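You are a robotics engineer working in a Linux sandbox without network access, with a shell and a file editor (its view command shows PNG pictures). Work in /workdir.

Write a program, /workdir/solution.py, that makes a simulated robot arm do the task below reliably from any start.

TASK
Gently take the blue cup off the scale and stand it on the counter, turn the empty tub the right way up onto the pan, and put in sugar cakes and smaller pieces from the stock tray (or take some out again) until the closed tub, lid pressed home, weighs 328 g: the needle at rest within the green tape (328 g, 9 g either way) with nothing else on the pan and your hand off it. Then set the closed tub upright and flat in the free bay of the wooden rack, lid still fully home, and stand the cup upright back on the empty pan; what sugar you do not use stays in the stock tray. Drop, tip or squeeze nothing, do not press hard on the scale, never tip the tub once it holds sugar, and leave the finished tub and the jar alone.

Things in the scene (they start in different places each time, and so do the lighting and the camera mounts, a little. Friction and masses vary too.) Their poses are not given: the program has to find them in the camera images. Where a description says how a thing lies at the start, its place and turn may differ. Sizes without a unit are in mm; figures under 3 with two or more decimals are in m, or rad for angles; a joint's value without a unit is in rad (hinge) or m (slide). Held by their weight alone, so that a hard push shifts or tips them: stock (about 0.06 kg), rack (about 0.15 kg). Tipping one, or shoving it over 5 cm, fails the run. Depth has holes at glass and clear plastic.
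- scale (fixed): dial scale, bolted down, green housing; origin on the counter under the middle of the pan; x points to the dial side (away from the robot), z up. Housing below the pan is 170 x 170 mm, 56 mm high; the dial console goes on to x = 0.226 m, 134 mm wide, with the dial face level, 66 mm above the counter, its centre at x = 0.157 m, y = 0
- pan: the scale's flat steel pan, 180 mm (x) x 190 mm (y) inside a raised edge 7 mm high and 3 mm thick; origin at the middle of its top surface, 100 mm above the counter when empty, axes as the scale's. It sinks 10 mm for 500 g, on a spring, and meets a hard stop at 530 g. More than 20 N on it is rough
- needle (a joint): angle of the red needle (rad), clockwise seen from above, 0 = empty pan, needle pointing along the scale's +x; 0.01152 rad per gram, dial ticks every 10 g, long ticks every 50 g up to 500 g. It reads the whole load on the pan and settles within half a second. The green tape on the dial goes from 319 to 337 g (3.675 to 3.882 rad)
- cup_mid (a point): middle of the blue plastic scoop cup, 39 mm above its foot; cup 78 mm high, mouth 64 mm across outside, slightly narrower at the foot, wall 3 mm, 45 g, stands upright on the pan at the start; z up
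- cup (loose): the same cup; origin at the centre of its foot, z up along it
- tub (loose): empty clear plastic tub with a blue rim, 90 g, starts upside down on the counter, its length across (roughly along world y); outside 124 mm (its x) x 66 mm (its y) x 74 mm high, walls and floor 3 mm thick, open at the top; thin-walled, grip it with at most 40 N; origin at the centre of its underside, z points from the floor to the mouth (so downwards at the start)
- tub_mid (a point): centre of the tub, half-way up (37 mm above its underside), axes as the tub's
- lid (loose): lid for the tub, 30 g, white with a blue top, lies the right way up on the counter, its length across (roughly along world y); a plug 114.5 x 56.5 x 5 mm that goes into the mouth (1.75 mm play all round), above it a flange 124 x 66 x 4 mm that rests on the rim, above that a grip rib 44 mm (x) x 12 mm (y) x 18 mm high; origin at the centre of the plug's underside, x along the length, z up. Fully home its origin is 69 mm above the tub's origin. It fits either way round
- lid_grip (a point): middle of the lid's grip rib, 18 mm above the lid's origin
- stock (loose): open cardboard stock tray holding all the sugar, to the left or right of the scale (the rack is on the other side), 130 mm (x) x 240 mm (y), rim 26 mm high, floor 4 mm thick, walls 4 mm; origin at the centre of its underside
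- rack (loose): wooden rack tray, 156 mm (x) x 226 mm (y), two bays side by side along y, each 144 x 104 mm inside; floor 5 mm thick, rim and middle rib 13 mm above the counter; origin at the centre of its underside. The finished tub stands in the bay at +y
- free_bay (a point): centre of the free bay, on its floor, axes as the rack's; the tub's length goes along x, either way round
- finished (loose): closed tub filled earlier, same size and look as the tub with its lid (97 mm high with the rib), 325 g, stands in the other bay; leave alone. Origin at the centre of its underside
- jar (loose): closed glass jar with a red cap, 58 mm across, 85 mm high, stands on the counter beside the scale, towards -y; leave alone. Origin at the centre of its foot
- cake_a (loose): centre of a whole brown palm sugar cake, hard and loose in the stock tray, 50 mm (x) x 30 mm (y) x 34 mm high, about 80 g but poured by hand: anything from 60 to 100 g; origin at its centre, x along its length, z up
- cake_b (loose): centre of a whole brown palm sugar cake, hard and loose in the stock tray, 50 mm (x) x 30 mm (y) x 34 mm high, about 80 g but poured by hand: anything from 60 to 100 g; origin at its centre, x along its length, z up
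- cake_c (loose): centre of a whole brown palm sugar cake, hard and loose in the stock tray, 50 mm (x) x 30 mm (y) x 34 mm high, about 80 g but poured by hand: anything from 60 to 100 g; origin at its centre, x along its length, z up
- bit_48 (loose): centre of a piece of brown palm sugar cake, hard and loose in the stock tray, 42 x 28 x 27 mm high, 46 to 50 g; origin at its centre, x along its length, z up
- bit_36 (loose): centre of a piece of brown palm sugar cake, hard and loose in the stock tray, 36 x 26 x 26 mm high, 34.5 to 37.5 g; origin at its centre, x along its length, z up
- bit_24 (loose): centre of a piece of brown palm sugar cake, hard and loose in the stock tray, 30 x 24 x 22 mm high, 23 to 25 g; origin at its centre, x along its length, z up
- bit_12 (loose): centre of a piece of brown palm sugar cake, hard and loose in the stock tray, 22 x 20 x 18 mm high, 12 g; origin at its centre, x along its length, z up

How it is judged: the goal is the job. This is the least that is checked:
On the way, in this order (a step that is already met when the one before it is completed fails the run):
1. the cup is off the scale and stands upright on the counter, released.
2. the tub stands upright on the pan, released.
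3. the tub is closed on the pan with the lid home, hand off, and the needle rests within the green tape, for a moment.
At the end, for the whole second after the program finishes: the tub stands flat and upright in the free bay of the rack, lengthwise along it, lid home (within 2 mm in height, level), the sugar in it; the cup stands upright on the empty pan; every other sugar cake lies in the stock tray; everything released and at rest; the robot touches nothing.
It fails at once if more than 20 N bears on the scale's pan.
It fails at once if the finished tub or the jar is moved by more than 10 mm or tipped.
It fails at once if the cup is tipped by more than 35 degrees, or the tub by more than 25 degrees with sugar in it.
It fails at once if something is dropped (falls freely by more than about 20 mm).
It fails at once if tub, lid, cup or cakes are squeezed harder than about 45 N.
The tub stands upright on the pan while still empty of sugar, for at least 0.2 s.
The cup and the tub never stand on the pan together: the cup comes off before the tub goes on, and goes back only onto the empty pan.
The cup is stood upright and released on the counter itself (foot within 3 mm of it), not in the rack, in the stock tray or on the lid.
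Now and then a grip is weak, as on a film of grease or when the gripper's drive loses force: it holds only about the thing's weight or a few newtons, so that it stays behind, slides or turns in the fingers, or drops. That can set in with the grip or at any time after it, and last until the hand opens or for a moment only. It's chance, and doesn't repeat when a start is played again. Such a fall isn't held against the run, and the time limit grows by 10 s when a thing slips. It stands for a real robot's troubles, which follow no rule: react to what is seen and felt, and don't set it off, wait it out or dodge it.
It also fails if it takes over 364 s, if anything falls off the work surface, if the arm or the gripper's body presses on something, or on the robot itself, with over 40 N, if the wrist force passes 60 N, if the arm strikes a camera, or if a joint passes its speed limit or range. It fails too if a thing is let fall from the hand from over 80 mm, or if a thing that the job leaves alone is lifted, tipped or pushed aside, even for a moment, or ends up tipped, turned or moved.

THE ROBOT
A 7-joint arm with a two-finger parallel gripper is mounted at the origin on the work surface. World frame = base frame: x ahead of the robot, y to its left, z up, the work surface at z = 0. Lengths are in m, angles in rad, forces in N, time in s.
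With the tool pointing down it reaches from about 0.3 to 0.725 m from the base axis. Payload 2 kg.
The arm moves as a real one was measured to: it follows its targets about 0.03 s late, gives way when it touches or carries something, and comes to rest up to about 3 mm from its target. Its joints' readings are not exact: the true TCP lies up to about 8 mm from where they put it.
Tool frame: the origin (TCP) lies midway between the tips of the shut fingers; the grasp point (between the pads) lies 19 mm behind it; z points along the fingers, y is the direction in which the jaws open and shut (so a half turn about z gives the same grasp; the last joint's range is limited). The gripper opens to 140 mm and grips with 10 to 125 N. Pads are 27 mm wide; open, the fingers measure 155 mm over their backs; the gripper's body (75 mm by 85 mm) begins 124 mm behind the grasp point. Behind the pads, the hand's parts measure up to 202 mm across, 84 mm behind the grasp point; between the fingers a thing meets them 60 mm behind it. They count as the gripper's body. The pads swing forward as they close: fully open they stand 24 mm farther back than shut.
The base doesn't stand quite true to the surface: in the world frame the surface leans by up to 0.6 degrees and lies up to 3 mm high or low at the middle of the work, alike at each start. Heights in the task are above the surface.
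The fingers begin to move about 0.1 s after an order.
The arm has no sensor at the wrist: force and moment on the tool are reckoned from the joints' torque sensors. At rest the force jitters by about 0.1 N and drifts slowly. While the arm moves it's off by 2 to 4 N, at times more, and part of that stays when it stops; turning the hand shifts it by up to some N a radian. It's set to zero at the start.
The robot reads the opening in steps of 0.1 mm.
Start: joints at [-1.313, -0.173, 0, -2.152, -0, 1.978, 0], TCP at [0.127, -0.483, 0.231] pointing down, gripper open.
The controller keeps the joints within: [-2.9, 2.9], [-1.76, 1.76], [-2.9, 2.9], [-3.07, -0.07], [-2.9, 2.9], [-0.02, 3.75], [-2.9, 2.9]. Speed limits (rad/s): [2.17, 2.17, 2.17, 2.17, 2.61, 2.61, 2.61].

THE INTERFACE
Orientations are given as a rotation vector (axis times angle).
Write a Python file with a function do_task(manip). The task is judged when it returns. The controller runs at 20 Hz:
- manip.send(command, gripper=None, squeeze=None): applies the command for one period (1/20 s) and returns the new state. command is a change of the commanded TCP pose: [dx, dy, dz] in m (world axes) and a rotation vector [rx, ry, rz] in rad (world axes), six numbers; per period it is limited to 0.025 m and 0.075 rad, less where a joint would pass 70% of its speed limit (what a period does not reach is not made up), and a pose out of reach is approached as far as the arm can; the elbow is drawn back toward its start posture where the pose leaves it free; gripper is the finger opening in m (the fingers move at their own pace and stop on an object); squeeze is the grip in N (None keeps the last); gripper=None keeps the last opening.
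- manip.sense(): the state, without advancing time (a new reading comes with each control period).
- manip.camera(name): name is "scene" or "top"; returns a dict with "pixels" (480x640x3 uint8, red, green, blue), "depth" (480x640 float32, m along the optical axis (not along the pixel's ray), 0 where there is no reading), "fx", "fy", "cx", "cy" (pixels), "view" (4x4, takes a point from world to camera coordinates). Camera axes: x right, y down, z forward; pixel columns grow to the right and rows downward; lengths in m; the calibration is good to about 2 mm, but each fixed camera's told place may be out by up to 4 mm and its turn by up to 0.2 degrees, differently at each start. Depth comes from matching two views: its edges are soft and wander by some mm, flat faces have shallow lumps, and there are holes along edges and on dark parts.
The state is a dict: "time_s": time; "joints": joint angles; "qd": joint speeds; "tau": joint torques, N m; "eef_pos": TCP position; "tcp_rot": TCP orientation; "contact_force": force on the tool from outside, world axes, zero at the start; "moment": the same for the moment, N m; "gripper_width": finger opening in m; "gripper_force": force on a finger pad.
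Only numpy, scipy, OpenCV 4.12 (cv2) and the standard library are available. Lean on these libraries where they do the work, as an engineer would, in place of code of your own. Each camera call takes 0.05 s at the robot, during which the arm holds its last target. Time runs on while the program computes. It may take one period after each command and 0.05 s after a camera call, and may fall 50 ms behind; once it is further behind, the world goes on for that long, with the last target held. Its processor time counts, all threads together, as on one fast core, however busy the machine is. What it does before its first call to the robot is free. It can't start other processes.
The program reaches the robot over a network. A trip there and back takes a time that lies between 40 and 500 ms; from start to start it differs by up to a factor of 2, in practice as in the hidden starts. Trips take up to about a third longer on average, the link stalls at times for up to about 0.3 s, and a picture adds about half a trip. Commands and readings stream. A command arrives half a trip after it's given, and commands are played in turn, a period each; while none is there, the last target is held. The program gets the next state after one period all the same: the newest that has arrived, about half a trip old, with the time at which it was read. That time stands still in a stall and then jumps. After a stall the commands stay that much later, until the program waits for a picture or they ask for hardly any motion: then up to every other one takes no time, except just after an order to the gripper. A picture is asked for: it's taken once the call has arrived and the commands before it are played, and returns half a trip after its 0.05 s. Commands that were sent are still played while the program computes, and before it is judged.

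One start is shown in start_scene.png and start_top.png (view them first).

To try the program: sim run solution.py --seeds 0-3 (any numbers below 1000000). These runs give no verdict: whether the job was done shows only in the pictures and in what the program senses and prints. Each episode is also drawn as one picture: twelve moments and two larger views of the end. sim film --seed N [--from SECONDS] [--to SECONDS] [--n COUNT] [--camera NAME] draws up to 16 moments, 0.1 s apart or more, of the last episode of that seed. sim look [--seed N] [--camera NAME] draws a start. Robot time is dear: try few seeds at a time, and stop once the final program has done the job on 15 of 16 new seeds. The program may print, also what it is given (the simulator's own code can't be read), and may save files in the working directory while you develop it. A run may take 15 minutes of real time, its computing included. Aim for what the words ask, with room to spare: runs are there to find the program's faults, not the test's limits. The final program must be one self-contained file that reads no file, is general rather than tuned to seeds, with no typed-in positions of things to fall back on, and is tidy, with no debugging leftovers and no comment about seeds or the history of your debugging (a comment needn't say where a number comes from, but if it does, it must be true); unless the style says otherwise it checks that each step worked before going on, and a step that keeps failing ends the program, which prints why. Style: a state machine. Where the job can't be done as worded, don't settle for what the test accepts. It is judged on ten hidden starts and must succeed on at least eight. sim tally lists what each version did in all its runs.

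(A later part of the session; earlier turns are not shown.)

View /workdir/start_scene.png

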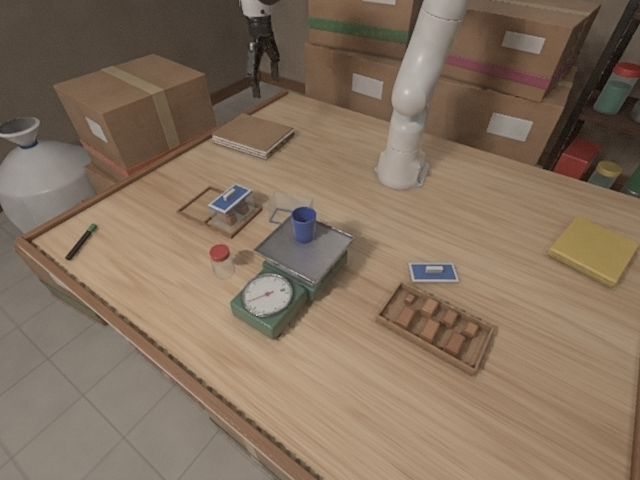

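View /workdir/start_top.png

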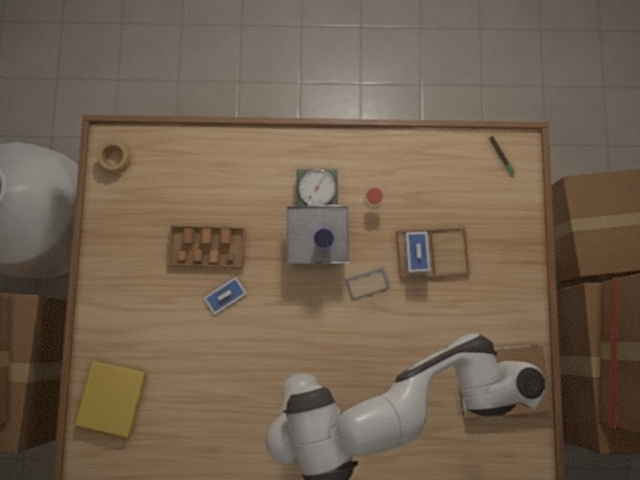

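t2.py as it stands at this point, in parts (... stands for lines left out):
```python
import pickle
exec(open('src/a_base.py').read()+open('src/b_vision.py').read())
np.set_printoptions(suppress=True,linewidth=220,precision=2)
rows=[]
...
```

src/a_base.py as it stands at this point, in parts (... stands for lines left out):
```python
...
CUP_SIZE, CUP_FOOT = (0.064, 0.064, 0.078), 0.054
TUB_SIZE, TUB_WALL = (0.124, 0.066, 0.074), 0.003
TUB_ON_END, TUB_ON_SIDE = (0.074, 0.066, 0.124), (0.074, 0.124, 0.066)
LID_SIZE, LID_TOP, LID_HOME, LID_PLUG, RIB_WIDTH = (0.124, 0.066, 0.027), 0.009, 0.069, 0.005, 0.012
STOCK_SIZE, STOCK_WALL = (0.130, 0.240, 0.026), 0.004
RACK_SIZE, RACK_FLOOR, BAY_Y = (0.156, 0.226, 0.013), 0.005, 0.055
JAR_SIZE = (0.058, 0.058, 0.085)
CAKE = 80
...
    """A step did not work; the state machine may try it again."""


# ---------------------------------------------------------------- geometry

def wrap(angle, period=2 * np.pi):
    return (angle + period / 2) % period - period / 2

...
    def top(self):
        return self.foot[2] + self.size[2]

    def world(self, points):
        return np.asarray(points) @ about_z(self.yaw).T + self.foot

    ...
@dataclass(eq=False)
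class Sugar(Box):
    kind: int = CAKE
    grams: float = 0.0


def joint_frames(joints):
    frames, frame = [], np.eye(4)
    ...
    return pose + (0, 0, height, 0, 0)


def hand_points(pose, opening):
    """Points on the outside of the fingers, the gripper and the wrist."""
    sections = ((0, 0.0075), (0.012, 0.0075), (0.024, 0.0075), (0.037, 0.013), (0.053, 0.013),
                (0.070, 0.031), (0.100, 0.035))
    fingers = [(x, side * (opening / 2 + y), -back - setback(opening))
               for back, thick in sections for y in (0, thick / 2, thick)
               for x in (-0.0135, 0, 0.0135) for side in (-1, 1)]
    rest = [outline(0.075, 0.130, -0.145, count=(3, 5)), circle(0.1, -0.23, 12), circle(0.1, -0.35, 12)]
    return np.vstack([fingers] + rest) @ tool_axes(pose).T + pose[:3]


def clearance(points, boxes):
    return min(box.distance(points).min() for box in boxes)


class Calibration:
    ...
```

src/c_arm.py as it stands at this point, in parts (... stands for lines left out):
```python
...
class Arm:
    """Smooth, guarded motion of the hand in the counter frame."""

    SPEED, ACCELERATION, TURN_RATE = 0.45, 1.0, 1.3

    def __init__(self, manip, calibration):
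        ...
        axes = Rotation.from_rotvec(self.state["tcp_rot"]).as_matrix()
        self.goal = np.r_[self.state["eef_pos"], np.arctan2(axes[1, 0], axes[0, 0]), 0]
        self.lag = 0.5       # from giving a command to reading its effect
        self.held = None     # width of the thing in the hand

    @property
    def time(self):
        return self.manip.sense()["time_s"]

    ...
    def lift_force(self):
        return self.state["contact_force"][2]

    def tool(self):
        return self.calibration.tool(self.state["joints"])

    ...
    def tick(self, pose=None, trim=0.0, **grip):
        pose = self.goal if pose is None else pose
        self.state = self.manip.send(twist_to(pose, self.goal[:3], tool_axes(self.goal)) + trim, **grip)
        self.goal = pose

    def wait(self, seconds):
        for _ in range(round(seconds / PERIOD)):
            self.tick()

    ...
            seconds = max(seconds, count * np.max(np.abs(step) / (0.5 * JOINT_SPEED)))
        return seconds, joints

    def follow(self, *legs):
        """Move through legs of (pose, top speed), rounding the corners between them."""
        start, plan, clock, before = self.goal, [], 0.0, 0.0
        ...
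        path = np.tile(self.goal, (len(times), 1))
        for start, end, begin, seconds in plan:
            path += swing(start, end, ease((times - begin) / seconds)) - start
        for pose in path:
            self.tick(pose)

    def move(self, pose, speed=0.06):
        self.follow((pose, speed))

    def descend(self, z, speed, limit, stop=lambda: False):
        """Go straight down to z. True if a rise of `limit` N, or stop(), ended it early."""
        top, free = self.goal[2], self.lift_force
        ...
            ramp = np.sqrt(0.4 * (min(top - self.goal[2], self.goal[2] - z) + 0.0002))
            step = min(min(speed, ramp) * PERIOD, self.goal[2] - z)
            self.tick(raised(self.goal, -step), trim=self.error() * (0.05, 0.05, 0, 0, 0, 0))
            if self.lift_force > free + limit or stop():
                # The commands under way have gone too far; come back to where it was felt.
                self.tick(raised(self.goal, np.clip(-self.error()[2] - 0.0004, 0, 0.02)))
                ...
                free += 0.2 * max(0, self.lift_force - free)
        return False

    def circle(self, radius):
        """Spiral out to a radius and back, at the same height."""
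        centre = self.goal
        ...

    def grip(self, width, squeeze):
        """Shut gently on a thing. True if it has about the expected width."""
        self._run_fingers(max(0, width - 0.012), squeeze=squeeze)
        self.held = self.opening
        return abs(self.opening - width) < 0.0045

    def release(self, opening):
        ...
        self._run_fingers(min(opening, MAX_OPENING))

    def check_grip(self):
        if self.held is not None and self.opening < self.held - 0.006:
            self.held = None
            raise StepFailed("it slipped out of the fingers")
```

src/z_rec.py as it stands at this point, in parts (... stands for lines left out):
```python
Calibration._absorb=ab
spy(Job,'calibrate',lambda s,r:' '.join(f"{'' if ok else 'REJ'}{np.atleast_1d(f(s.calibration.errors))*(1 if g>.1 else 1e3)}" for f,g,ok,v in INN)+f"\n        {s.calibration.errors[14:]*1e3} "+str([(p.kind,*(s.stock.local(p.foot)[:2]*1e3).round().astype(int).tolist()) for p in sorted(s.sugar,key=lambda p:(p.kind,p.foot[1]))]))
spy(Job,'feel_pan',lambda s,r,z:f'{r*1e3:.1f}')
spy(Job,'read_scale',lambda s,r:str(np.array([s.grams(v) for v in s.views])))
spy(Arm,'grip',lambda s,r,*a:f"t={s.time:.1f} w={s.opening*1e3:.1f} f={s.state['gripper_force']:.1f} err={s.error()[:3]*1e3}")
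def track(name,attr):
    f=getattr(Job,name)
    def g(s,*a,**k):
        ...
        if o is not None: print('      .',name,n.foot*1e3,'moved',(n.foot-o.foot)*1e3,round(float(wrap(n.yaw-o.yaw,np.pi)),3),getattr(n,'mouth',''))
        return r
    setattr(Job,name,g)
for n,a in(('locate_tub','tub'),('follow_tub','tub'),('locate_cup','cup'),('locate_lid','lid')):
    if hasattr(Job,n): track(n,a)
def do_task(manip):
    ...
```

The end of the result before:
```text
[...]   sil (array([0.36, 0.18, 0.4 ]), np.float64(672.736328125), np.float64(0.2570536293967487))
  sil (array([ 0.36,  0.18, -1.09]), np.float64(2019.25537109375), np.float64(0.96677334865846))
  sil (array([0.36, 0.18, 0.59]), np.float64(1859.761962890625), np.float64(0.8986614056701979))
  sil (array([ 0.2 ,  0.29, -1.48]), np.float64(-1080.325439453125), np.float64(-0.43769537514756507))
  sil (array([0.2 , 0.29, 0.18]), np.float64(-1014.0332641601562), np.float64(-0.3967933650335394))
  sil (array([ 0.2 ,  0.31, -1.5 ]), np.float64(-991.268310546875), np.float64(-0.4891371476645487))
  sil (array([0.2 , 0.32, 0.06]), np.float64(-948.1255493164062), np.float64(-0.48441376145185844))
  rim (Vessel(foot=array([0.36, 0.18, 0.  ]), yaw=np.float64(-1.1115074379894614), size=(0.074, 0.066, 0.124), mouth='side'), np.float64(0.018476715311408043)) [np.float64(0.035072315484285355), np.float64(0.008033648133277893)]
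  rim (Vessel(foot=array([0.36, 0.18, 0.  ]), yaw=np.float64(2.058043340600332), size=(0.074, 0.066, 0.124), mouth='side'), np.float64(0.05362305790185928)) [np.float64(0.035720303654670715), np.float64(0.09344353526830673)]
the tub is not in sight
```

```bash
cd /workdir; python3 - <<'E'
from ed import *
f='src/b_vision.py'
between(f,'def fit_lid(','def fit_mouth(','''def lid_score(views, start, z):
    """A score of poses for a lid with its underside at z, by the white border of its blue top."""
    blue = (0.109, 0.051, z + LID_TOP)
    return contrast(views, "light", outline(*blue, 0.002, (36, 18)), outline(*blue, -0.002, (36, 18)), start, 0.6)


def fit_lid(views, start, z):
    score = lid_score(views, start, z)
    pose, strength = climb(score, scan(score, start, 0.006), (0.003, 0.003, 0.06))
    return Box(np.array([pose[0], pose[1], z]), pose[2], LID_SIZE), strength


def find_lids(views, levels):
    """Every lid in sight; levels(point) lists the heights at which one could lie there."""
    top, lids = views[0], []
    for patch in top.blobs(top.cue("blue") > 0.09, 200, 1200):
        height = top.height_at(patch)
        z = min(levels(top.unproject(patch.mean(0), height)), key=lambda level: abs(level + LID_TOP - height))
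        lid, strength = fit_lid([top], top.rectangle(patch, z + LID_TOP), z)
        if strength > 0.15 and slimness(patch) > 1.7:
            lids.append(fit_lid(views, lid.pose, z)[0])
    return lids


def lid_in_stereo(views, lid):
    """Slide a lid along the top camera's line of sight to where the other camera sees it."""
    top, fits = views[0], []
    pixel = top.project(lid.world((0, 0, LID_TOP)))
    for z in np.arange(max(-0.004, lid.foot[2] - 0.05), lid.foot[2] + 0.05, 0.001):
        trial = replace(lid, foot=top.unproject(pixel, z + LID_TOP) - (0, 0, LID_TOP))
        if views[1].sees(trial.points()).mean() > 0.7:
            fits.append((lid_score(views[1:], trial.pose, z)(trial.pose)[0], trial))
    return max(fits + [(0.2, lid)], key=lambda fit: fit[0])[1]


def find_cup(views, floor):
    """The cup, standing or lying; floor(point) is the height of the ground there."""
    top, fits = views[0], []
    width, _, length = CUP_SIZE
    standing = np.vstack([circle(CUP_FOOT / 2, 0), circle(width / 2, length)])
    lying = standing[:, ::-1] + (-length / 2, 0, width / 2)
    blue = cv2.GaussianBlur(top.cue("blue"), (0, 0), 0.7)
    for patch in top.blobs(blue > 0.09, 180, 900):
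        if slimness(patch) > 1.7:
            continue
        z = floor(top.unproject(patch.mean(0), top.height_at(patch)))
        start = top.rectangle(patch, z + length / 2)
        inside, around = (np.median(top.sample(blue, placed(circle(r, z + length / 2), start))) for r in (0.02, 0.05))
        mask = np.clip((blue - around) / max(inside - around, 0.1) * 3 - 0.5, 0, 1)
        fit = silhouette_fitter([top], [mask], (start[0], start[1], z + length))
        pose, score, share = fit(standing + (0, 0, z), start)
        fits.append((1.1 * score, share, Vessel(np.r_[pose[:2], z], 0.0, CUP_SIZE, "up")))
        for flip in (0, np.pi):
            pose, score, share = fit(lying + (0, 0, z), start + (0, 0, flip))
            fits.append((score, share, Vessel(np.r_[pose[:2], z], pose[2], CUP_SIZE[::-1], "side")))
    _, share, cup = max(fits, key=lambda fit: fit[0], default=(0, 0, None))
    if share < 0.3:
        raise StepFailed("the cup is not in sight")
    return cup


def rim_strength(views, tub):
    """How well the pictures show a blue rim where this pose of the tub has it."""
    x, y, z = tub.size
    if tub.mouth == "side":
        rings = [outline(z - TUB_WALL, y - TUB_WALL, x / 2 - 0.002 + shift)[:, ::-1] + (0, 0, z / 2)
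                 for shift in (0, -0.012, 0.012)]
    else:
        rings = [outline(x - TUB_WALL, y - TUB_WALL, z - 0.002 if tub.mouth == "up" else 0.002, grow, (24, 12))
                 for grow in (0, -0.007, 0.007)]
    on, inside, outside = (ring + (0, 0, tub.foot[2]) for ring in rings)
    dark, blue = (contrast(views, cue, np.vstack([on, on]), np.vstack([inside, outside]), tub.pose, limit)
                  for cue, limit in (("rim", 0.3), ("blue", 0.1)))
    return climb(lambda poses: dark(poses) + blue(poses), tub.pose, (0.003, 0.003, 0.03), 2)[1]


''')
between(f,'    tub, strength = max((fit_rim','def find_rack','''    if not fits:
        raise StepFailed("the tub is not in sight")
    return max((tub for score, tub in fits if score > 0.95 * best), key=lambda tub: rim_strength(views, tub))


''')
sub(f,'for mouth, flip in ways if share > 0.3]','for mouth, flip in ways if share > 0.35]','rings(0.002, 0.007, 0)','rings(0.005, 0.007, 0)','(top, scene), start = views, (*tub.foot[:2], tub.yaw)','(top, scene), start = views, tub.pose',
'face, start = (*piece.size[:2], piece.top), (*piece.foot[:2], piece.yaw)','face, start = (*piece.size[:2], piece.top), piece.pose','(*piece.foot[:2], piece.yaw), span, 4)','piece.pose, span, 4)',
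'fit(points, start) -> (pose, share matched)','fit(points, start) -> (pose, score, score per pixel)')
between(f,'def sugar_spots(','def find_stock(','')
sub(f,'def find_fingertip','''def find_dropped(views, before, piece, likely, levels):
    """A piece that may have fallen, on any of its faces.

    It is sought where red has appeared since the views `before` and at some
    likely points; levels(point) lists the heights at which it could lie there.
    """
    top, old = views[0], before[0].cue("red")
    fresh = cv2.GaussianBlur(top.cue("red") - np.maximum(old, np.median(old[MIDDLE])), (0, 0), 1.2)
    patches = sorted(top.blobs(fresh > 0.05, 12, 500), key=lambda p: -fresh[p[:, 1], p[:, 0]].sum())
    spots = [patch.mean(0) for patch in patches[:3]] + list(top.project(likely))
    a, b, c = SUGAR_SIZE[piece.kind]
    grid = np.array(list(product(*[np.arange(-0.012, 0.013, 0.004)] * 2, np.arange(0, np.pi, np.pi / 10))))
    fits = []
    for spot, size in product(spots, ((a, b, c), (a, c, b), (c, b, a))):
        for z in {level for guess in (0.03, 0.14) for level in levels(top.unproject(spot, guess))}:
            trial = replace(piece, foot=top.unproject(spot, z + size[2]) - (0, 0, size[2]), yaw=0.0, size=size)
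            x, y, yaw = trial.pose + grid[sugar_score(views, trial)(trial.pose + grid).argmax()]
            trial, strength = fit_sugar(views, replace(trial, foot=np.array([x, y, z]), yaw=yaw), (0.003, 0.003, 0.16))
            if z in levels(trial.foot):
                fits.append((strength + 2 * top.sample(fresh, trial.points()[1::2]).mean(), trial))
    strength, found = max(fits, key=lambda fit: fit[0], default=(0, None))
    if strength < 0.25:
        raise StepFailed("a piece of sugar is lost")
    return found


def find_fingertip''','top.cue("blue")[150:330, 150:490]','top.cue("blue")[MIDDLE]','ruddy[150:330, 150:490]','ruddy[MIDDLE]',
'class View:','MIDDLE = np.s_[150:330, 150:490]    # a part of the top picture that is mostly bare counter\n\n\nclass View:')
f='src/a_base.py'
sub(f,'''    def world(self''','''    @property
    def pose(self):
        return np.array([self.foot[0], self.foot[1], self.yaw])

    def world(self''','''    grams: float = 0.0
''','''    grams: float = 0.0
    mishaps: int = 0
''','''    sections = ((0, 0.0075), (0.012, 0.0075), (0.024, 0.0075), (0.037, 0.013), (0.053, 0.013),
                (0.070, 0.031), (0.100, 0.035))
''','''    sections = ((0, 0.0075, 0.027), (0.012, 0.0075, 0.027), (0.024, 0.0075, 0.027), (0.037, 0.013, 0.027),
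                (0.053, 0.013, 0.027), (0.070, 0.031, 0.036), (0.100, 0.035, 0.036))
''','for back, thick in','for back, thick, broad in','(-0.0135, 0, 0.0135)','(-broad / 2, 0, broad / 2)',
'def hand_points(pose, opening):','def hand_points(opening):','the gripper and the wrist."""','the gripper and the wrist, in the tool frame."""',
'''    return np.vstack([fingers] + rest) @ tool_axes(pose).T + pose[:3]
''','''    return np.vstack([fingers] + rest)


def from_tool(points, pose):
    return points @ tool_axes(pose).T + pose[:3]
''','return min(box.distance(points).min() for box in boxes)','return min((box.distance(points).min() for box in boxes), default=np.inf)',
'''

# ---------------------------------------------------------------- geometry''','''

class WeakGrip(StepFailed):
    """The grip has lost force while the thing is still over the place it came from."""


# ---------------------------------------------------------------- geometry''')
f='src/c_arm.py'
sub(f,'''        self.held = None     # width of the thing in the hand
''','''        self.held = None     # width of the thing in the hand
        self.squeeze = 0.0
        self.faltered = False    # the last grip was weak at some time
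''','''    def tool(self):''','''    @property
    def lost(self):
        return self.held is not None and self.opening < self.held - 0.008

    @property
    def weak(self):
        return self.held is not None and self.state["gripper_force"] < 0.75 * self.squeeze

    def tool(self):''','''        self.goal = pose

''','''        self.goal = pose
        self.faltered |= self.weak

''','''        for pose in path:
            self.tick(pose)
''','''        for index, pose in enumerate(path):
            self.tick(pose)
            turn_back = lifting and self.weak and np.linalg.norm((pose - path[0])[[0, 1, 4]] * (1, 1, 0.1)) < 0.004
            if self.lost or turn_back:
                for ahead in (0.85, 1.55, 2.1, 2.5, 2.75, 2.85):    # brake along the path
                    self.tick(np.array([np.interp(index + ahead, range(len(path)), part) for part in path.T]))
                self.check_grip()
                raise WeakGrip("the grip went weak")
''','def follow(self, *legs):','def follow(self, *legs, lifting=False):',
'''        self.held = self.opening
        return abs(self.opening - width) < 0.0045''','''        self.held, self.squeeze, self.faltered = self.opening, squeeze, False
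        return abs(self.opening - width) < 0.007''','max(0, width - 0.012)','max(0, width - 0.014)',
'if self.held is not None and self.opening < self.held - 0.006:','if self.lost:',
'if self.lift_force > free + limit or stop():','if self.lift_force > free + limit or self.lost or stop():')
between(f,'    def descend(','    def circle','''    def descend(self, z, speed, limit, creep=0.0, stop=lambda: False):
        """Go straight down to z, and then creep on for some distance.

        True if that was cut short by stop() or by a sudden rise of `limit` N.
        """
        top, forces = self.goal[2], [self.lift_force + 2]    # moving down reads higher than standing
        while self.goal[2] > z - creep + 1e-6:
            room = max(0, min(top - self.goal[2], self.goal[2] - z))
            step = min(np.clip(np.sqrt(0.4 * room), self.CREEP, speed) * PERIOD, self.goal[2] - z + creep)
            self.tick(raised(self.goal, -step), trim=self.error() * (0.05, 0.05, 0, 0, 0, 0))
            free = np.mean(forces[:1] * 4 + forces[8:-10][-30:])
            forces.append(self.lift_force)
            if self.lift_force > free + limit or self.lost or stop():
                # The commands under way have gone too far; come back to where it was felt.
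                self.tick(raised(self.goal, np.clip(-self.error()[2] - 0.0004, 0, 0.02)))
                return True
        return False

''')
sub(f,'SPEED, ACCELERATION, TURN_RATE = 0.45, 1.0, 1.3','SPEED, CREEP, ACCELERATION, TURN_RATE = 0.45, 0.006, 1.0, 1.3')
E
cat > src/d_job.py <<'E'
# ----------------------------------------------------------- state machine

@dataclass(frozen=True)
class Grip:
    width: float
    squeeze: float
    hold: tuple              # the grasp point, from the centre of the thing
    spare_in: float          # opening beyond the width when coming in
    spare_out: float         # the same when letting go
    slack: float             # how far the thing could slide down and still be held
    spin: float = 0.0        # yaw of the hand on the thing
    tilt: float = 0.0
    cost: float = 0.0


@dataclass
class Carry:
    """One way of taking a thing from where it is to where it should be."""
    grip: Grip
    pick: np.ndarray
    put: np.ndarray
    result: Box
    cost: float


def carries(thing, result, grip, cost=0.0, roll=0.0):
    """The ways to take a thing to `result` with a grip, rolling it about the jaws on the way."""
    start = thing.world(np.add(grip.hold, (0, 0, thing.size[2] / 2)))
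    end = result.world(rigid(0, (0, -roll, 0))[:3, :3] @ grip.hold + (0, 0, result.size[2] / 2))
    ways = []
    for half_turns in (0, 1, -1):
        yaw, sign = wrap(thing.yaw + grip.spin) + half_turns * np.pi, (-1) ** half_turns
        pick = hand_pose(start, yaw, grip.width, sign * grip.tilt)
        put = hand_pose(end, yaw + wrap(result.yaw - thing.yaw), grip.width, sign * (grip.tilt + roll))
        ways.append(Carry(grip, pick, put, result, cost + grip.cost + 0.3 * abs(put[3] - pick[3])))
    return ways


def level_carries(thing, places, grips):
    """The ways to take a thing, either way round, to one of some (foot, yaw, cost) places."""
    return [way for (foot, yaw, cost), flip, grip in product(places, (0, np.pi), grips)
            for way in carries(thing, replace(thing, foot=foot, yaw=yaw + flip), grip, cost)]


def leaning(grip, hold):
    """Grips from which the hand can roll a thing by a quarter turn."""
    return [replace(grip, hold=hold, tilt=more - np.pi / 4, cost=4 * abs(more)) for more in (0, -0.17, 0.17)]


class Job:
    """The task as a state machine.

    A state that acts is followed by one that looks at the outcome and decides
    what comes next. That is also where an action goes when it fails.
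    """

    TRIES = 5
    SLOT = 0.0225    # the two cakes stand this far either side of the middle of the tub

    def __init__(self, manip):
        self.manip = manip
        self.calibration = Calibration()
        self.arm = Arm(manip, self.calibration)
        self.views, self.dials = None, {}
        self.scale = self.console = self.jar = self.finished = self.rack = self.stock = None
        self.cup = self.tub = self.lid = None
        self.sugar = []
        self.load = 0.0                  # on the pan now
        self.open_load = 0.0             # the open tub when it was last weighed
        self.lid_grams = LID_G
        self.piece, self.adding = None, True    # the sugar being moved, and which way
        self.views_before = None                # from before it was moved
        self.upset = False               # the last state failed, so things may be anywhere

    def run(self):
        outcome = {self.cup_off: self.see_cup, self.turn_tub: self.see_tub, self.move_sugar: self.weigh,
                   self.lid_on: self.see_lid, self.press_lid: self.see_lid, self.lid_off: self.see_lid,
                   self.store_tub: self.see_rack, self.cup_back: self.see_pan}
        state, failures, visits = self.survey, Counter(), Counter()
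        while state is not None:
            name = state.__name__
            print(f"{self.arm.time:5.1f} s  {name}")
            visits[name] += 1
            if visits[name] > (4 if state in (self.weigh, self.choose_sugar, self.move_sugar) else 2) * self.TRIES:
                print(f"Giving up: {name} keeps coming round without the job getting any further.")
                return
            try:
                state, self.upset = state(), False
            except StepFailed as why:
                failures[name] += 1
                if failures[name] >= self.TRIES:
                    print(f"Giving up: {name} failed {self.TRIES} times, last because {why}.")
                    return
                print(f"{self.arm.time:5.1f} s  {name} failed: {why}")
                state, self.upset = outcome.get(state, state), True
        print("Done.")

    # ---- what is where

    @property
    def pan_z(self):
        return PAN_Z - self.load * SINK_PER_G

    @property
    def pan_spot(self):
        return self.scale.world((-0.01, 0, PAN_Z))

    @property
    def bay(self):
        return Box(self.rack.world((0, -BAY_Y, RACK_FLOOR)), self.rack.yaw, BAY_SIZE)

    def on_pan(self, thing):
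        return self.scale.covers(thing.foot) and thing.foot[2] > 0.05

    def stands_on_pan(self, vessel):
        return vessel.mouth == "up" and all(self.scale.covers(point, -0.004) for point in vessel.points(2))

    def floor(self, point):
        """Height of the ground for a thing seen at a point."""
        for ground, z in ((self.scale, self.pan_z), (self.rack, RACK_FLOOR), (self.stock, STOCK_WALL)):
            if ground.covers(point):
                return z
        return 0.0

    def contents(self):
        return [piece for piece in self.sugar if self.tub.covers(piece.foot)]

    def with_riders(self, thing):
        """A thing and what moves along with it."""
        if thing is not self.tub:
            return [thing]
        return [thing, *self.contents()] + [self.lid] * bool(self.contents() and self.tub.covers(self.lid.foot))

    def shift_tub(self, new):
        for rider in self.with_riders(self.tub)[1:]:
            rider.foot, rider.yaw = new.world(self.tub.local(rider.foot)), rider.yaw + new.yaw - self.tub.yaw
        self.tub = new

    def obstacles(self, *ignored):
        things = [self.scale, self.console, self.jar, self.finished, self.cup, self.lid, *self.sugar,
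                  *self.stock.walls(STOCK_WALL), *self.rack.walls(RACK_WALL)]
        if self.tub not in ignored:
            things += self.tub.walls(TUB_WALL) if self.tub.mouth == "up" else [self.tub]
        return [thing for thing in things if thing not in ignored]

    def free_spots(self, near, room, *ignored):
        """Places on the bare counter in front of the base: roomy ones first, then near ones."""
        grid = np.array(list(product(np.arange(0.28, 0.47, 0.02), np.arange(-0.40, 0.41, 0.02), [0.0])))
        grid = grid[np.linalg.norm(grid, axis=1) > 0.335]
        solid = self.obstacles(*ignored) + [box for box in (self.stock, self.rack, self.tub) if box not in ignored]
        free = np.min([box.distance(grid) for box in solid], axis=0)
        cost = np.linalg.norm(grid[:, :2] - near[:2], axis=1) + 20 * np.maximum(room - free, 0)
        return grid[np.argsort(cost)]

    def places_in_tub(self, piece):
        """Cakes go across the tub on its floor, smaller pieces on top of the cakes."""
        others, places = [p for p in self.contents() if p is not piece], []
        for along in (*np.arange(-0.03, 0.031, 0.006), -self.SLOT, self.SLOT):
            trial = replace(piece, foot=self.tub.world((along, 0, TUB_WALL)), yaw=self.tub.yaw + QUARTER)
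            if clearance(trial.points(), others) > 0.004:
                places.append((trial.foot, trial.yaw, 2 + 1000 * abs(abs(along) - self.SLOT)))
        for cake in others:
            bare = not any(cake.covers(other.foot) for other in others if other is not cake)
            if cake.kind == CAKE and bare and cake.top + piece.size[2] < self.tub.foot[2] + LID_HOME - 0.003:
                places.append((np.r_[cake.foot[:2], cake.top], cake.yaw, cake.grams / 100))
        return places

    def places_in_stock(self, piece):
        others = [p for p in self.sugar if p is not piece] + self.stock.walls(STOCK_WALL)
        feet = self.stock.world(list(product((-0.028, 0.028), np.arange(-0.09, 0.091, 0.01), [STOCK_WALL])))
        room = [clearance(Box(foot, self.stock.yaw, np.add(piece.size, (0, 0.02, 0))).points(), others)
                for foot in feet]
        return [(feet[i], self.stock.yaw, 20) for i in np.argsort(room)[-3:] if room[i] > 0.002]

    # ---- looking

    def shoot(self, name, count=1):
        return View(name, [self.manip.camera(name) for _ in range(count)], self.calibration)

    def look(self, *things, count=1):
        """Draw the arm back until it hides neither the scale nor the things; take pictures; weigh."""
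        here, top = self.arm.goal, self.views[0]
        targets = [thing.points(3) for thing in (self.scale, *things)]
        if self.upset:
            targets.append(self.free_spots(here, 0))
        targets = top.project(np.vstack(targets))
        bearing, options = np.arctan2(here[1], here[0]), []
        for turn in sorted(np.arange(-1.5, 1.51, 0.1), key=lambda angle: abs(angle - bearing)):
            way = np.array([np.cos(turn), np.sin(turn)])
            links = top.project([(*(way * r), z) for r, z in ((0.32, 0.25), (0.32, 0.62), (0.2, 0.68), (0.05, 0.68))])
            gap = np.linalg.norm(targets[:, None] - links, axis=2).min()    # pixels
            options.append((min(gap, 50), np.r_[0.32 * way, 0.22, np.clip(here[3], turn - 1.6, turn + 1.6), 0]))
        self.travel(max(options, key=lambda option: option[0])[1])
        self.views = [self.shoot(name, count) for name in CAMERAS]
        self.read_scale()

    def read_scale(self):
        readings = [self.dials[view.name].grams(view) for view in self.views]
        if np.ptp(readings) > 8:
            raise StepFailed("the needle is not at rest")
        self.load = float(np.mean(readings))

    def pressed(self):
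        """How far the hand is pushing the pan down, read off the needle."""
        return (self.dials["scene"].grams(self.shoot("scene"), max(-8, self.load - 60)) - self.load) * SINK_PER_G

    def locate_all(self, views):
        self.scale = find_scale(views)
        self.console = Box(self.scale.world((DIAL_X, 0, 0)), self.scale.yaw, CONSOLE_SIZE)
        self.jar = find_jar(views)
        lids = sorted(find_lids(views, lambda _: (0, RACK_FLOOR + LID_HOME)), key=lambda lid: lid.top)
        if len(lids) < 2 or lids[0].top == lids[-1].top:
            raise StepFailed("the lid and the finished tub are not both in sight")
        self.lid = lids[0]
        self.finished = Box(lids[-1].foot * (1, 1, 0), lids[-1].yaw, (*TUB_SIZE[:2], lids[-1].top))
        self.rack = find_rack(views, self.finished)
        self.stock = find_stock(views, self.scale, self.rack, self.jar)
        self.cup = find_cup(views, self.floor)
        self.locate_tub(views)
        return lids

    def locate_tub(self, views):
        self.tub = find_tub(views, self.floor, (self.console, self.jar, self.finished, self.cup))

    def locate_lid(self):
        lids = [lid for lid in find_lids(self.views[:1], lambda p: (self.floor(p), self.floor(p) + LID_HOME))
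                if not self.finished.covers(lid.foot)]
        if not lids:
            raise StepFailed("the lid is not in sight")
        self.lid = lid_in_stereo(self.views, lids[0])
        if abs(self.lid.foot[2] - lids[0].foot[2]) < 0.0025:
            self.lid = fit_lid(self.views, lids[0].pose, lids[0].foot[2])[0]

    def locate_closed_tub(self):
        self.locate_lid()
        lid = replace(self.lid)
        self.shift_tub(replace(self.tub, foot=lid.foot - (0, 0, LID_HOME),
                               yaw=self.tub.yaw + wrap(lid.yaw - self.tub.yaw, np.pi)))
        self.lid = lid

    def locate_dropped(self, piece):
        """Find a piece that did not arrive; the needle tells whether it is on the scale."""
        others = [p for p in self.sugar if p is not piece]
        weighed = self.load > self.open_load + (6 if self.adding else -6)

        def levels(point):
            if self.scale.covers(point) != weighed:
                return []
            ground = self.floor(point) + TUB_WALL * self.tub.covers(point)
            return ([other.top for other in others if other.covers(point, 0.01)]
                    + [ground] * (not any(other.covers(point) for other in others)))

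        slots = self.tub.world([(side * self.SLOT, 0, 0.05) for side in (-1, 1)])
        found = find_dropped(self.views, self.views_before, piece, [piece.world((0, 0, piece.size[2])), *slots], levels)
        piece.foot, piece.yaw, piece.size = found.foot, found.yaw, found.size
        for other in others:    # it may have knocked its neighbours in the tray
            if self.stock.covers(other.foot) and np.linalg.norm(other.foot - piece.foot) < 0.07:
                found = fit_sugar(self.views, other, (0.006, 0.006, 0.3))[0]
                other.foot, other.yaw = found.foot, found.yaw

    # ---- moving things

    def travel(self, pose, cargo=None, gently=0.0, opening=0.0):
        """Go up (the first part gently), across just above everything on the way, and down."""
        here, margin = self.arm.goal, 0.025
        body = hand_points(max(opening, self.arm.opening))
        if cargo is not None:
            body = np.vstack([body, cargo[1]])
        level = swing(here, pose, np.linspace(0, 1, 8 + int(40 * np.linalg.norm(pose[:2] - here[:2]))))
        swept = np.vstack([from_tool(body, raised(p, -p[2])) for p in level])
        swept = swept[swept[:, 2] < 0.2]
        cruise = margin - swept[:, 2].min()
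        for box in self.obstacles(*(self.with_riders(cargo[0]) if cargo else ())):
            over = np.all(np.abs(box.local(swept)[:, :2]) < np.array(box.size[:2]) / 2 + 0.02, axis=1)
            cruise = max(cruise, box.top + margin - swept[over, 2].min(initial=1))
        self.arm.follow((raised(here, gently), 0.1), (raised(here, max(gently, cruise - here[2])), 0.3),
                        (raised(pose, max(0, cruise - pose[2])), Arm.SPEED), (pose, 0.3), lifting=gently > 0)

    def choose(self, thing, ways):
        """The cheapest carry that is in reach and leaves room for the hand at both ends."""
        others, known = self.obstacles(*self.with_riders(thing)), {}

        def strain(pose, opening):
            key = (*pose.round(4), opening)
            if key not in known:
                near = abs(pose[3] - np.arctan2(pose[1], pose[0])) < 2.6
                room = clearance(from_tool(hand_points(opening), pose), others) if near else -1
                joints = solve_joints(pose) if room > 0.001 else None
                known[key] = np.inf if joints is None else (
                    500 * max(0, 0.008 - room) + 0.1 * joints[6] ** 2 + 2 * max(0, joints[5] - 2.6)
                    + 3 * max(0, -2.6 - joints[3]))
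            return known[key]

        best, least = None, np.inf
        for way in sorted(ways, key=lambda w: w.cost):
            cost = way.cost
            for pose, spare in ((way.pick, way.grip.spare_in), (way.put, way.grip.spare_out)):
                if cost < least:
                    cost += strain(pose, min(way.grip.width + spare, MAX_OPENING))
            if cost < least:
                best, least = way, cost
        if best is None:
            raise StepFailed("the hand cannot get at it")
        return best

    def brink(self, thing):
        """The height down to which the way to a thing is open."""
        inside = isinstance(thing, Sugar) and self.tub.covers(thing.foot, 0.03)
        return max(thing.top, self.tub.top if inside else STOCK_SIZE[2])

    def approach(self, pose, height, thing, opening, **travel):
        """Come to rest above a pose: at `height`, or over anything the hand has to pass closely."""
        hand = from_tool(hand_points(opening), pose)
        for box in self.obstacles(*self.with_riders(thing)):
            close = box.distance(hand * (1, 1, 0)) < 0.012
            height = max(height, box.top + 0.01 - hand[close, 2].min(initial=1))
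        self.travel(raised(pose, height), opening=opening, **travel)
        return self.arm.goal

    def pick_up(self, thing, pose, grip):
        """Grip a thing; returns how far the hand must rise to be in the open again."""
        arm, opening = self.arm, min(grip.width + grip.spare_in, MAX_OPENING)
        arm.set_opening(opening)
        above = self.approach(pose, self.brink(thing) + 0.01 - pose[2], thing, opening)
        arm.settle(0.0012)
        if arm.descend(pose[2], 0.04, 6):
            arm.move(above)
            raise StepFailed("the fingers met something on the way down")
        arm.settle(tries=1)
        for _ in range(3):
            if not arm.grip(grip.width, grip.squeeze):
                why = f"the fingers shut to {arm.opening * 1000:.0f} mm, not {grip.width * 1000:.0f} mm"
                break
            if not arm.weak:
                return above[2] - pose[2]
            why = "the grip is weak"
            print(f"{arm.time:5.1f} s  {why}; gripping again")
            arm.release(opening)
        arm.release(opening)
        arm.move(above)
        raise StepFailed(why)

    def feel_pan(self, z, pressed=0.0):
        """Step down until the needle shows contact; returns how far above z it began.

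        No step is longer than the pan's spring can still give way.
        """
        arm, give = self.arm, (STOP_G - self.load) * SINK_PER_G
        while pressed < (0.0003 if arm.goal[2] < z else 0.002):
            if arm.goal[2] < z - 0.014:
                raise StepFailed("the pan was not felt")
            step = min(give - max(pressed, 0), max(arm.goal[2] - z + 0.0012, 0.0015))
            arm.move(raised(arm.goal, -step), 0.04)
            if arm.goal[2] < z:
                arm.wait(0.15)
            pressed = self.pressed()
            arm.tick()
            arm.check_grip()
        return arm.tool()[2, 3] + pressed - z

    def enter_tub(self, hang):
        """Bring a held piece just inside the rim, shifting it if the needle says it caught."""
        arm, above = self.arm, self.arm.goal
        across = np.r_[about_z(self.tub.yaw)[:, 1], 0, 0]
        for shift in (0, 0.0035, -0.0035, 0.007, -0.007):
            arm.move(above + shift * across)
            for below in (-0.003, 0.004):
                arm.move(raised(arm.goal, self.tub.top + hang - below - arm.goal[2]), 0.05)
                if self.pressed() > 0.0012:
                    break
            else:
                return
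            arm.move(above + shift * across)
        raise StepFailed("the piece does not go into the tub")

    def lower(self, result, z, pressed=0.0):
        """Lower the held thing until it is borne; the hand should then be at about z."""
        if not self.on_pan(result):
            self.arm.descend(z + 0.003, 0.025, 4, creep=0.004 if self.arm.weak else 0.015)
        elif self.feel_pan(z, pressed) > 0.002 and result.size == LID_SIZE and not pressed:
            self.arm.circle(0.0035)    # the plug is on the rim: rub it in
            self.feel_pan(z, self.pressed())
        self.arm.check_grip()

    def let_go(self, result, grip, clear_z):
        arm = self.arm
        arm.release(arm.opening + grip.spare_out)
        arm.move(raised(arm.goal, max(self.brink(result) + 0.008, clear_z) - arm.goal[2]), 0.12)

    def set_down(self, cargo, result, pose, grip, gently=0.0):
        """Take the held thing to `result`, lower it and let go."""
        arm, thing = self.arm, cargo[0]
        into_tub = isinstance(thing, Sugar) and self.tub.covers(result.foot)
        height = self.tub.top + 0.012 - result.foot[2] if into_tub else grip.slack + 0.004
        above = self.approach(pose, height, thing, grip.width, cargo=cargo, gently=gently)
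        arm.settle(0.0004 if thing is self.lid else 0.0009, 3)
        arm.check_grip()
        if into_tub:
            self.enter_tub(pose[2] - result.foot[2])
            result.foot = result.foot + (arm.goal - pose)[:3] * (1, 1, 0)
            arm.descend(pose[2] + grip.slack, 0.04, 5)
        self.lower(result, pose[2])
        self.let_go(result, grip, 0 if into_tub else above[2])

    def carry(self, thing, ways, grams):
        """Move a thing in the best of some ways; if that fails with it in hand, put it back."""
        arm, way = self.arm, self.choose(thing, ways)
        rise = self.pick_up(thing, way.pick, way.grip)
        cargo = thing, (thing.points() - way.pick[:3]) @ tool_axes(way.pick)
        back = way.pick
        if self.on_pan(thing):
            self.load, back = self.load - grams, raised(back, grams * SINK_PER_G)
        try:
            self.set_down(cargo, way.result, way.put, way.grip, rise if thing is not self.tub else 0.02)
        except WeakGrip:
            arm.move(raised(back, arm.goal[2] - back[2]))
            self.lower(thing, back[2], self.pressed() if self.on_pan(thing) else 0.0)
            self.let_go(thing, way.grip, back[2] + rise)
            raise
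        except StepFailed:
            if arm.held is not None:
                self.set_down(cargo, thing, back, way.grip)
            raise
        return way.result

    def move_cup(self, spots):
        cup, ways = self.cup, []
        grip = Grip(CUP_SIZE[0] - 0.002, 20, (0, 0, 0.012), 0.028, 0.02, 0.02)
        for (rank, spot), yaw in product(enumerate(spots), np.arange(-4, 4) * np.pi / 4):
            result = Vessel(spot, yaw, CUP_SIZE)
            if cup.mouth == "up":
                ways += carries(replace(cup, yaw=yaw), result, grip, 0.1 * rank)
            else:
                ways += [way for lean in leaning(grip, (0.005, 0, 0.002))
                         for way in carries(cup, result, lean, 0.1 * rank, QUARTER)]
        self.cup = self.carry(cup, ways, self.load)

    def move_lid(self, places):
        hold = (0, 0, PAD_DEPTH + LID_TOP + 0.003 - LID_SIZE[2] / 2)
        across = Grip(RIB_SIZE[1], 20, hold, 0.016, 0.012, 0.008)
        along = replace(across, width=RIB_SIZE[0], spin=QUARTER, cost=3)
        tilted = [replace(across, tilt=tilt, hold=np.add(hold, (-PAD_DEPTH * tilt, 0, 0.002)), cost=3)
                  for tilt in (-0.3, 0.3)]
        self.lid = self.carry(self.lid, level_carries(self.lid, places, [across, along, *tilted]), LID_G)

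    # ---- calibrating

    def sight_fingertip(self, pose, names):
        """Show the shut fingers to some cameras; returns the ones that saw them."""
        self.travel(np.array(pose, float))
        self.arm.wait(0.25)
        views, seen = [self.shoot(name) for name in names], []
        self.arm.tick()
        for view in views:
            pixel = find_fingertip(view, self.views[CAMERAS.index(view.name)], self.arm.tool())
            if pixel is not None and self.calibration.saw_fingertip(view.name, self.arm.state["joints"], pixel):
                seen.append(view.name)
        return seen

    def touch_counter(self, near, doubt):
        arm, spot = self.arm, self.free_spots(np.array(near), 0.06)[0]
        self.travel(np.r_[spot[:2], 0.022, np.arctan2(spot[1], spot[0]), 0])
        arm.settle(0.002, 1)
        if not arm.descend(doubt, 0.04, 6, 2 * doubt + 0.006, lambda: arm.state["gripper_force"] > 0.3):
            raise StepFailed("the counter was not felt")
        self.calibration.touched(arm.state["joints"], 0.0)

    def touch_pan(self):
        arm = self.arm
        spot = max(self.scale.world(circle(0.06, self.pan_z, 8)), key=lambda p: np.linalg.norm(p - self.cup.foot))
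        away = spot - self.cup.foot
        pose = np.r_[spot, wrap(np.arctan2(away[1], away[0]), np.pi), 0]
        seen = self.sight_fingertip(raised(pose, 0.11), ["scene"])
        arm.settle(0.002, 1)
        arm.move(raised(pose, 0.008), 0.15)
        self.feel_pan(pose[2] - 0.001)
        arm.wait(0.3)
        self.calibration.touched(arm.state["joints"], self.pan_z - self.pressed())
        return seen

    def aim_at_dial(self):
        self.scale = find_scale(self.views)
        self.dials = {view.name: Dial(view, self.scale) for view in self.views}
        self.read_scale()

    # ---- states

    def survey(self):
        """Find the things roughly, enough to move among them."""
        start, count = self.arm.time, 3
        self.views = [self.shoot(name, count) for name in CAMERAS]
        self.arm.lag = np.clip(0.85 * (self.arm.time - start) / (2 * count), 0.2, 0.8)
        self.locate_all(self.views[:1])
        return self.calibrate

    def calibrate(self):
        """Tie hand, cameras and counter together by showing the fingertips and touching down."""
        self.arm.tick(gripper=0.0, squeeze=15)
        seen = self.sight_fingertip((0.38, -0.24, 0.15, -1.3, 0.7), CAMERAS)
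        self.touch_counter((0.42, -0.33), 0.011)
        seen += self.sight_fingertip((0.55, -0.35, 0.14, -0.5, 0), ["scene"])
        seen += self.sight_fingertip((0.66, -0.3, 0.15, -1.2, 0.7), CAMERAS)
        self.aim_at_dial()
        seen += self.touch_pan()
        seen += self.sight_fingertip((0.55, 0.36, 0.14, 0.5, 0), ["scene"])
        self.touch_counter((0.42, 0.35), 0.006)
        seen += self.sight_fingertip((0.38, 0.3, 0.15, 1.3, 0.7), CAMERAS)
        self.touch_counter((0.3, 0.05), 0.004)
        for lid in self.locate_all(self.views):
            pixels = [view.project(fit_lid([view], lid.pose, lid.foot[2])[0].world((0, 0, LID_TOP)))
                      for view in self.views]
            if self.views[1].sees(lid.points()).all() and self.calibration.saw_twice(pixels, lid.foot[2] + LID_TOP):
                seen.append("top")
        if seen.count("top") < 2 or seen.count("scene") < 3:
            raise StepFailed("the fingertips were not seen often enough")
        self.aim_at_dial()
        self.locate_all(self.views)
        self.sugar = find_stock_sugar(self.views, self.stock)
        return self.cup_off

    def cup_off(self):
        self.move_cup(self.free_spots(np.array([0.35, -0.5 * self.tub.foot[1]]), 0.095, self.cup)[:6:2])
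        return self.see_cup

    def see_cup(self):
        self.look(self.cup)
        self.cup = find_cup(self.views, self.floor)
        standing = self.cup.mouth == "up" and self.cup.foot[2] == 0 and not self.lid.covers(self.cup.foot, 0.03)
        return self.turn_tub if standing and abs(self.load) < 8 else self.cup_off

    def turn_tub(self):
        """Give the tub a quarter turn about the jaws; the last one sets it on the pan."""
        tub = self.tub
        plain = Grip(tub.size[1], 25, (0, 0, tub.size[2] / 2 - 0.008), 0.022, 0.02, 0.022)
        on_pan = [Vessel(self.pan_spot, self.scale.yaw + side * QUARTER, TUB_SIZE) for side in (-1, 1)]
        spots = self.free_spots(np.array([0.42, np.clip(tub.foot[1], -0.25, 0.25)]), 0.11, tub)[:12:3]
        sites = [(spot, np.arctan2(spot[1], spot[0]) + side * QUARTER, 0.2 * rank)
                 for rank, spot in enumerate(spots) for side in (-1, 1)]
        if tub.mouth == "up":
            ways = [carries(tub, result, plain) for result in on_pan]
        elif tub.mouth == "side":
            ways = [carries(tub, result, grip, 0, QUARTER)
                    for result, grip in product(on_pan, leaning(plain, (0.013, 0, 0.004)))]
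        else:
            ways = [carries(replace(tub, yaw=tub.yaw + flip), Vessel(spot, yaw, TUB_ON_END, "side"), grip, cost, QUARTER)
                    for flip, (spot, yaw, cost), grip in product((0, np.pi), sites, leaning(plain, (0.004, 0, 0.013)))]
        if tub.mouth != "up":    # with no room to lean the hand, first move the tub into the open
            ways += [carries(tub, replace(tub, foot=spot, yaw=yaw), plain, 6 + cost) for spot, yaw, cost in sites]
        self.tub = self.carry(tub, sum(ways, []), self.load)
        return self.see_tub

    def see_tub(self):
        self.look(self.tub)
        self.locate_tub(self.views)
        if not self.stands_on_pan(self.tub):
            return self.turn_tub
        self.tub = fit_mouth(self.views, self.tub)
        return self.choose_sugar

    def choose_sugar(self):
        """Two cakes, then the one or two smaller pieces that bring the weight closest."""
        print(f"         the open tub weighs {self.load:.1f} g")
        self.open_load, inside = self.load, self.contents()
        if sum(piece.kind == CAKE for piece in inside) < 2:
            self.piece = min((piece for piece in self.sugar if piece.kind == CAKE and piece not in inside),
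                             key=lambda piece: piece.mishaps + np.linalg.norm(piece.foot - self.tub.foot))
            self.adding = True
            return self.move_sugar
        small = [piece for piece in self.sugar if piece.kind != CAKE]
        have = set(small) & set(inside)
        need = TARGET_G - self.lid_grams - self.load + sum(piece.grams for piece in have)

        def cost(group):
            miss = abs(need - sum(piece.grams for piece in group))
            return max(3, miss) + 5 * (miss > TAPE_G - 1) + sum(max(1, 2 * p.mishaps - 1) for p in group ^ have)

        wanted = min((set(group) for count in range(3) for group in combinations(small, count)), key=cost)
        if wanted == have:
            return self.lid_on
        self.adding = have <= wanted
        self.piece = max(wanted - have if self.adding else have - wanted, key=lambda piece: piece.grams)
        return self.move_sugar

    def move_sugar(self):
        piece, self.views_before = self.piece, self.views
        hold = (0, 0, PAD_DEPTH + max(0.005, piece.size[2] - 0.021) - piece.size[2] / 2)
        grips = [Grip(piece.size[1 - along], 15, hold + about_z(along * QUARTER)[:, 0] * -0.012 * tilt, spare, 0.006,
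                      0.012, along * QUARTER, tilt, 5 * along + 15 * abs(tilt) + 300 * (0.016 - spare))
                 for along, tilt, spare in product((0, 1), (0, -0.4, 0.4), (0.016, 0.008))]
        places = self.places_in_tub(piece) if self.adding else []
        if not self.stock.covers(piece.foot):
            places += self.places_in_stock(piece)
        result = self.carry(piece, level_carries(piece, places, grips), piece.grams)
        piece.foot, piece.yaw = result.foot, result.yaw
        return self.weigh

    def weigh(self):
        """Check by the needle that the piece arrived; if not, find it and have it moved again."""
        piece = self.piece
        self.look(self.stock)
        self.shift_tub(fit_mouth(self.views, replace(self.tub, foot=np.r_[self.tub.foot[:2], self.pan_z])))
        change = self.load - self.open_load
        expected = piece.grams * (self.tub.covers(piece.foot) - (not self.adding))
        if self.upset or abs(change - expected) > (26 if piece.kind == CAKE else 7):
            piece.mishaps += 1
            self.locate_dropped(piece)
        if self.adding and self.on_pan(piece):
            piece.grams = change
        if self.tub.covers(piece.foot):
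            in_the_way = len(self.contents()) == 1 and not self.places_in_tub(Sugar(piece.foot, 0, (0.05, 0.05, 0.034)))
            settled = piece.top < self.tub.foot[2] + LID_HOME - 0.001 and not in_the_way
        else:
            settled = self.stock.covers(piece.foot, -0.01) and piece.foot[2] < 0.01
        return self.choose_sugar if settled else self.move_sugar

    def lid_on(self):
        self.move_lid([(self.tub.world((0, 0, LID_HOME)), self.tub.yaw, 0)])
        self.load = self.open_load + self.lid_grams
        return self.press_lid

    def press_lid(self):
        """Press lightly on the rib; hand height and needle together tell whether the lid is home."""
        arm, rib = self.arm, self.pan_z + LID_HOME + LID_SIZE[2]
        above = np.r_[self.lid.foot[:2], rib + 0.009, arm.goal[3], 0]
        arm.set_opening(0.0)
        if np.linalg.norm(above[:3] - arm.goal[:3]) > 0.02:
            self.travel(above)
        arm.move(above)
        arm.settle(0.0015, 1)
        self.feel_pan(rib - 0.001)
        arm.wait(0.3)
        proud = self.pressed() + arm.tool()[2, 3] - rib
        print(f"         the lid is {proud * 1000:+.1f} mm from home")
        arm.move(above)
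        if abs(proud) < 0.0012:
            return self.check_weight
        self.look()
        self.locate_lid()
        return self.lid_off

    def lid_off(self):
        self.move_lid([(spot, self.lid.yaw, 0) for spot in self.free_spots(self.lid.foot, 0.09, self.lid)[:6:2]])
        return self.see_lid

    def see_lid(self):
        self.look(self.lid)
        self.locate_lid()
        if self.on_pan(self.lid) or self.lid.foot[2] > 0:
            miss = self.tub.local(self.lid.foot) - (0, 0, LID_HOME)
            return self.press_lid if np.abs(miss).max() < 0.0025 else self.lid_off
        self.shift_tub(fit_mouth(self.views, self.tub))
        return self.choose_sugar

    def check_weight(self):
        self.look(count=2)
        self.locate_closed_tub()
        print(f"         the closed tub weighs {self.load:.1f} g")
        self.lid_grams = self.load - self.open_load
        return self.store_tub if abs(self.load - TARGET_G) <= TAPE_G - 1 else self.lid_off

    def store_tub(self):
        balance = sum(piece.grams * self.tub.local(piece.foot)[0] for piece in self.contents()) / TARGET_G
        grips = [Grip(TUB_SIZE[1], 30, (balance, 0, 0.02), spare, 0.012, 0.02, cost=cost)
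                 for spare, cost in ((0.022, 0), (0.01, 2))]
        ways = level_carries(self.tub, [(self.bay.foot, self.bay.yaw, 0)], grips)
        self.shift_tub(self.carry(self.tub, ways, self.load))
        return self.see_rack

    def see_rack(self):
        self.look(self.bay, self.cup)
        self.locate_closed_tub()
        if not all(self.bay.covers(point, 0.002) for point in self.tub.points(2)):
            return self.store_tub
        if abs(self.tub.foot[2] - RACK_FLOOR) > 0.002:
            print("         the lid stands too high: the tub is not flat in the bay, or not shut")
            return self.store_tub
        self.cup = find_cup(self.views, self.floor)
        return self.cup_back

    def cup_back(self):
        self.move_cup([self.pan_spot])
        return self.see_pan

    def see_pan(self):
        self.look()
        self.cup = find_cup(self.views, self.floor)
        return None if self.stands_on_pan(self.cup) else self.cup_back


def do_task(manip):
    Job(manip).run()
E
python3 - <<'E'
from ed import *
sub('src/a_base.py','LID_SIZE, LID_TOP, LID_HOME, LID_PLUG, RIB_WIDTH = (0.124, 0.066, 0.027), 0.009, 0.069, 0.005, 0.012','LID_SIZE, LID_TOP, LID_HOME, RIB_SIZE = (0.124, 0.066, 0.027), 0.009, 0.069, (0.044, 0.012)',
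'RACK_SIZE, RACK_FLOOR, BAY_Y = (0.156, 0.226, 0.013), 0.005, 0.055','RACK_SIZE, RACK_FLOOR, RACK_WALL = (0.156, 0.226, 0.013), 0.005, 0.006\nBAY_SIZE, BAY_Y = (0.144, 0.104, 0.008), 0.055')
sub('src/c_arm.py','        self.faltered = False    # the last grip was weak at some time\n','','        self.faltered |= self.weak\n','','self.held, self.squeeze, self.faltered = self.opening, squeeze, False','self.held, self.squeeze = self.opening, squeeze')
sub('src/z_rec.py','s.grams(v)','s.dials[v.name].grams(v)',"('follow_tub','tub')","('shift_tub','tub')","def track(","spy(Job,'lower',lambda s,r,res,z,*a:f'dz={(s.arm.tool()[2,3]-z)*1e3:.1f} goal={(s.arm.goal[2]-z)*1e3:.1f} exy={s.arm.error()[:2]*1e3}')\nspy(Job,'locate_dropped',lambda s,r,p:f'{p.foot*1e3} {p.yaw:.2f} {p.size}')\nspy(Job,'choose',lambda s,r,*a:f'spin={r.grip.spin:.1f} tilt={r.grip.tilt:.2f} in={r.grip.spare_in} yaw {r.pick[3]:.2f}>{r.put[3]:.2f} to {r.result.foot*1e3}')\nspy(Job,'see_tub',lambda s,r:f'{(s.tub.foot-s.pan_spot)*1e3}')\ndef track(")
E
sh mk.sh; python3 - <<'E'
from r import *
for k,ts in((17092,(0,68.6,91.6,114.2,217)),(102077,(0,68,109.3,132.8,270.5,293)),(224162,(0,70,92.8,117,251.4,274)),(5280,(0,60,81,102.7))):
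    R=Run(k);sc=find_scale(R.first);fl=lambda p:.099*sc.covers(p)
    for t in ts:
        V=R.at(t);cup=find_cup(V,fl);print(k,t,cup.mouth,cup.foot*1e3,end=' ')
        if t<150: tub=find_tub(V,fl,[cup,Box(sc.world((DIAL_X,0,0)),sc.yaw,CONSOLE_SIZE),find_jar(V)]+[replace(l,foot=l.foot*(1,1,0),size=(.124,.066,.1)) for l in find_lids(R.first,lambda p:(0,.074)) if l.foot[2]]);print(tub.mouth,tub.size,round(tub.yaw,2),end='')
        print([(float(l.foot[2]),round(float(lid_in_stereo(V,l).foot[2]),4)) for l in find_lids(V[:1],lambda p:(0,.074))])
E
```

```text
17092 0 up [581.2   63.37  99.  ] down (0.124, 0.066, 0.074) -1.01[(0.074, 0.074), (0.0, 0.0)]
17092 68.6 up [362.29 -38.98   0.  ] down (0.124, 0.066, 0.074) -1.01[(0.074, 0.074), (0.0, 0.0)]
17092 91.6 up [361.42 -38.41   0.  ] side (0.074, 0.066, 0.124) 2.05[(0.074, 0.075), (0.0, 0.0)]
17092 114.2 up [362.25 -38.85   0.  ] up (0.124, 0.066, 0.074) 1.46[(0.074, 0.074), (0.0, 0.0)]
17092 217 up [360.58 -38.36   0.  ] [(0.074, 0.075), (0.074, 0.074)]
102077 0 up [519.64 134.01  99.  ] side (0.074, 0.124, 0.066) 0.26[(0.074, 0.074), (0.0, -0.001)]
102077 68 up [ 360.12 -100.31    0.  ] side (0.074, 0.124, 0.066) 0.27[(0.074, 0.074), (0.0, -0.001)]
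102077 109.3 up [360.21 -99.39   0.  ] side (0.074, 0.066, 0.124) 2.26[(0.074, 0.074), (0.0, 0.0)]
102077 132.8 up [ 359.69 -100.04    0.  ] up (0.124, 0.066, 0.074) -1.45[(0.074, 0.074), (0.0, -0.001)]
102077 270.5 up [ 360.08 -100.15    0.  ] [(0.074, 0.074), (0.074, 0.075)]
102077 293 up [535.73 119.72  99.  ] [(0.074, 0.074), (0.074, 0.075)]
224162 0 up [503.59  41.88  99.  ] down (0.124, 0.066, 0.074) 1.09[(0.074, 0.074), (0.0, 0.001)]
224162 70 up [300.79 320.28   0.  ] down (0.124, 0.066, 0.074) 1.1[(0.074, 0.073), (0.0, 0.001)]
224162 92.8 up [300.19 320.17   0.  ] side (0.074, 0.066, 0.124) 0.84[(0.074, 0.074), (0.0, 0.001)]
224162 117 up [301.32 318.64   0.  ] up (0.124, 0.066, 0.074) 1.48[(0.074, 0.073), (0.0, 0.001)]
224162 251.4 up [300.18 319.96   0.  ] [(0.074, 0.074), (0.074, 0.074)]
224162 274 up [523.65  59.22  99.  ] [(0.074, 0.073), (0.074, 0.073)]
5280 0 up [568.3  -15.83  99.  ] down (0.124, 0.066, 0.074) -1.34[(0.074, 0.074), (0.0, 0.0)]
5280 60 up [ 298.94 -201.51    0.  ] down (0.124, 0.066, 0.074) -1.35[(0.074, 0.074), (0.0, 0.0)]
5280 81 up [ 299.12 -201.28    0.  ] side (0.074, 0.066, 0.124) 2.07[(0.074, 0.074), (0.0, 0.0)]
5280 102.7 up [ 299.23 -201.37    0.  ] up (0.124, 0.066, 0.074) -1.54[(0.074, 0.074), (0.0, 0.0)]
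```

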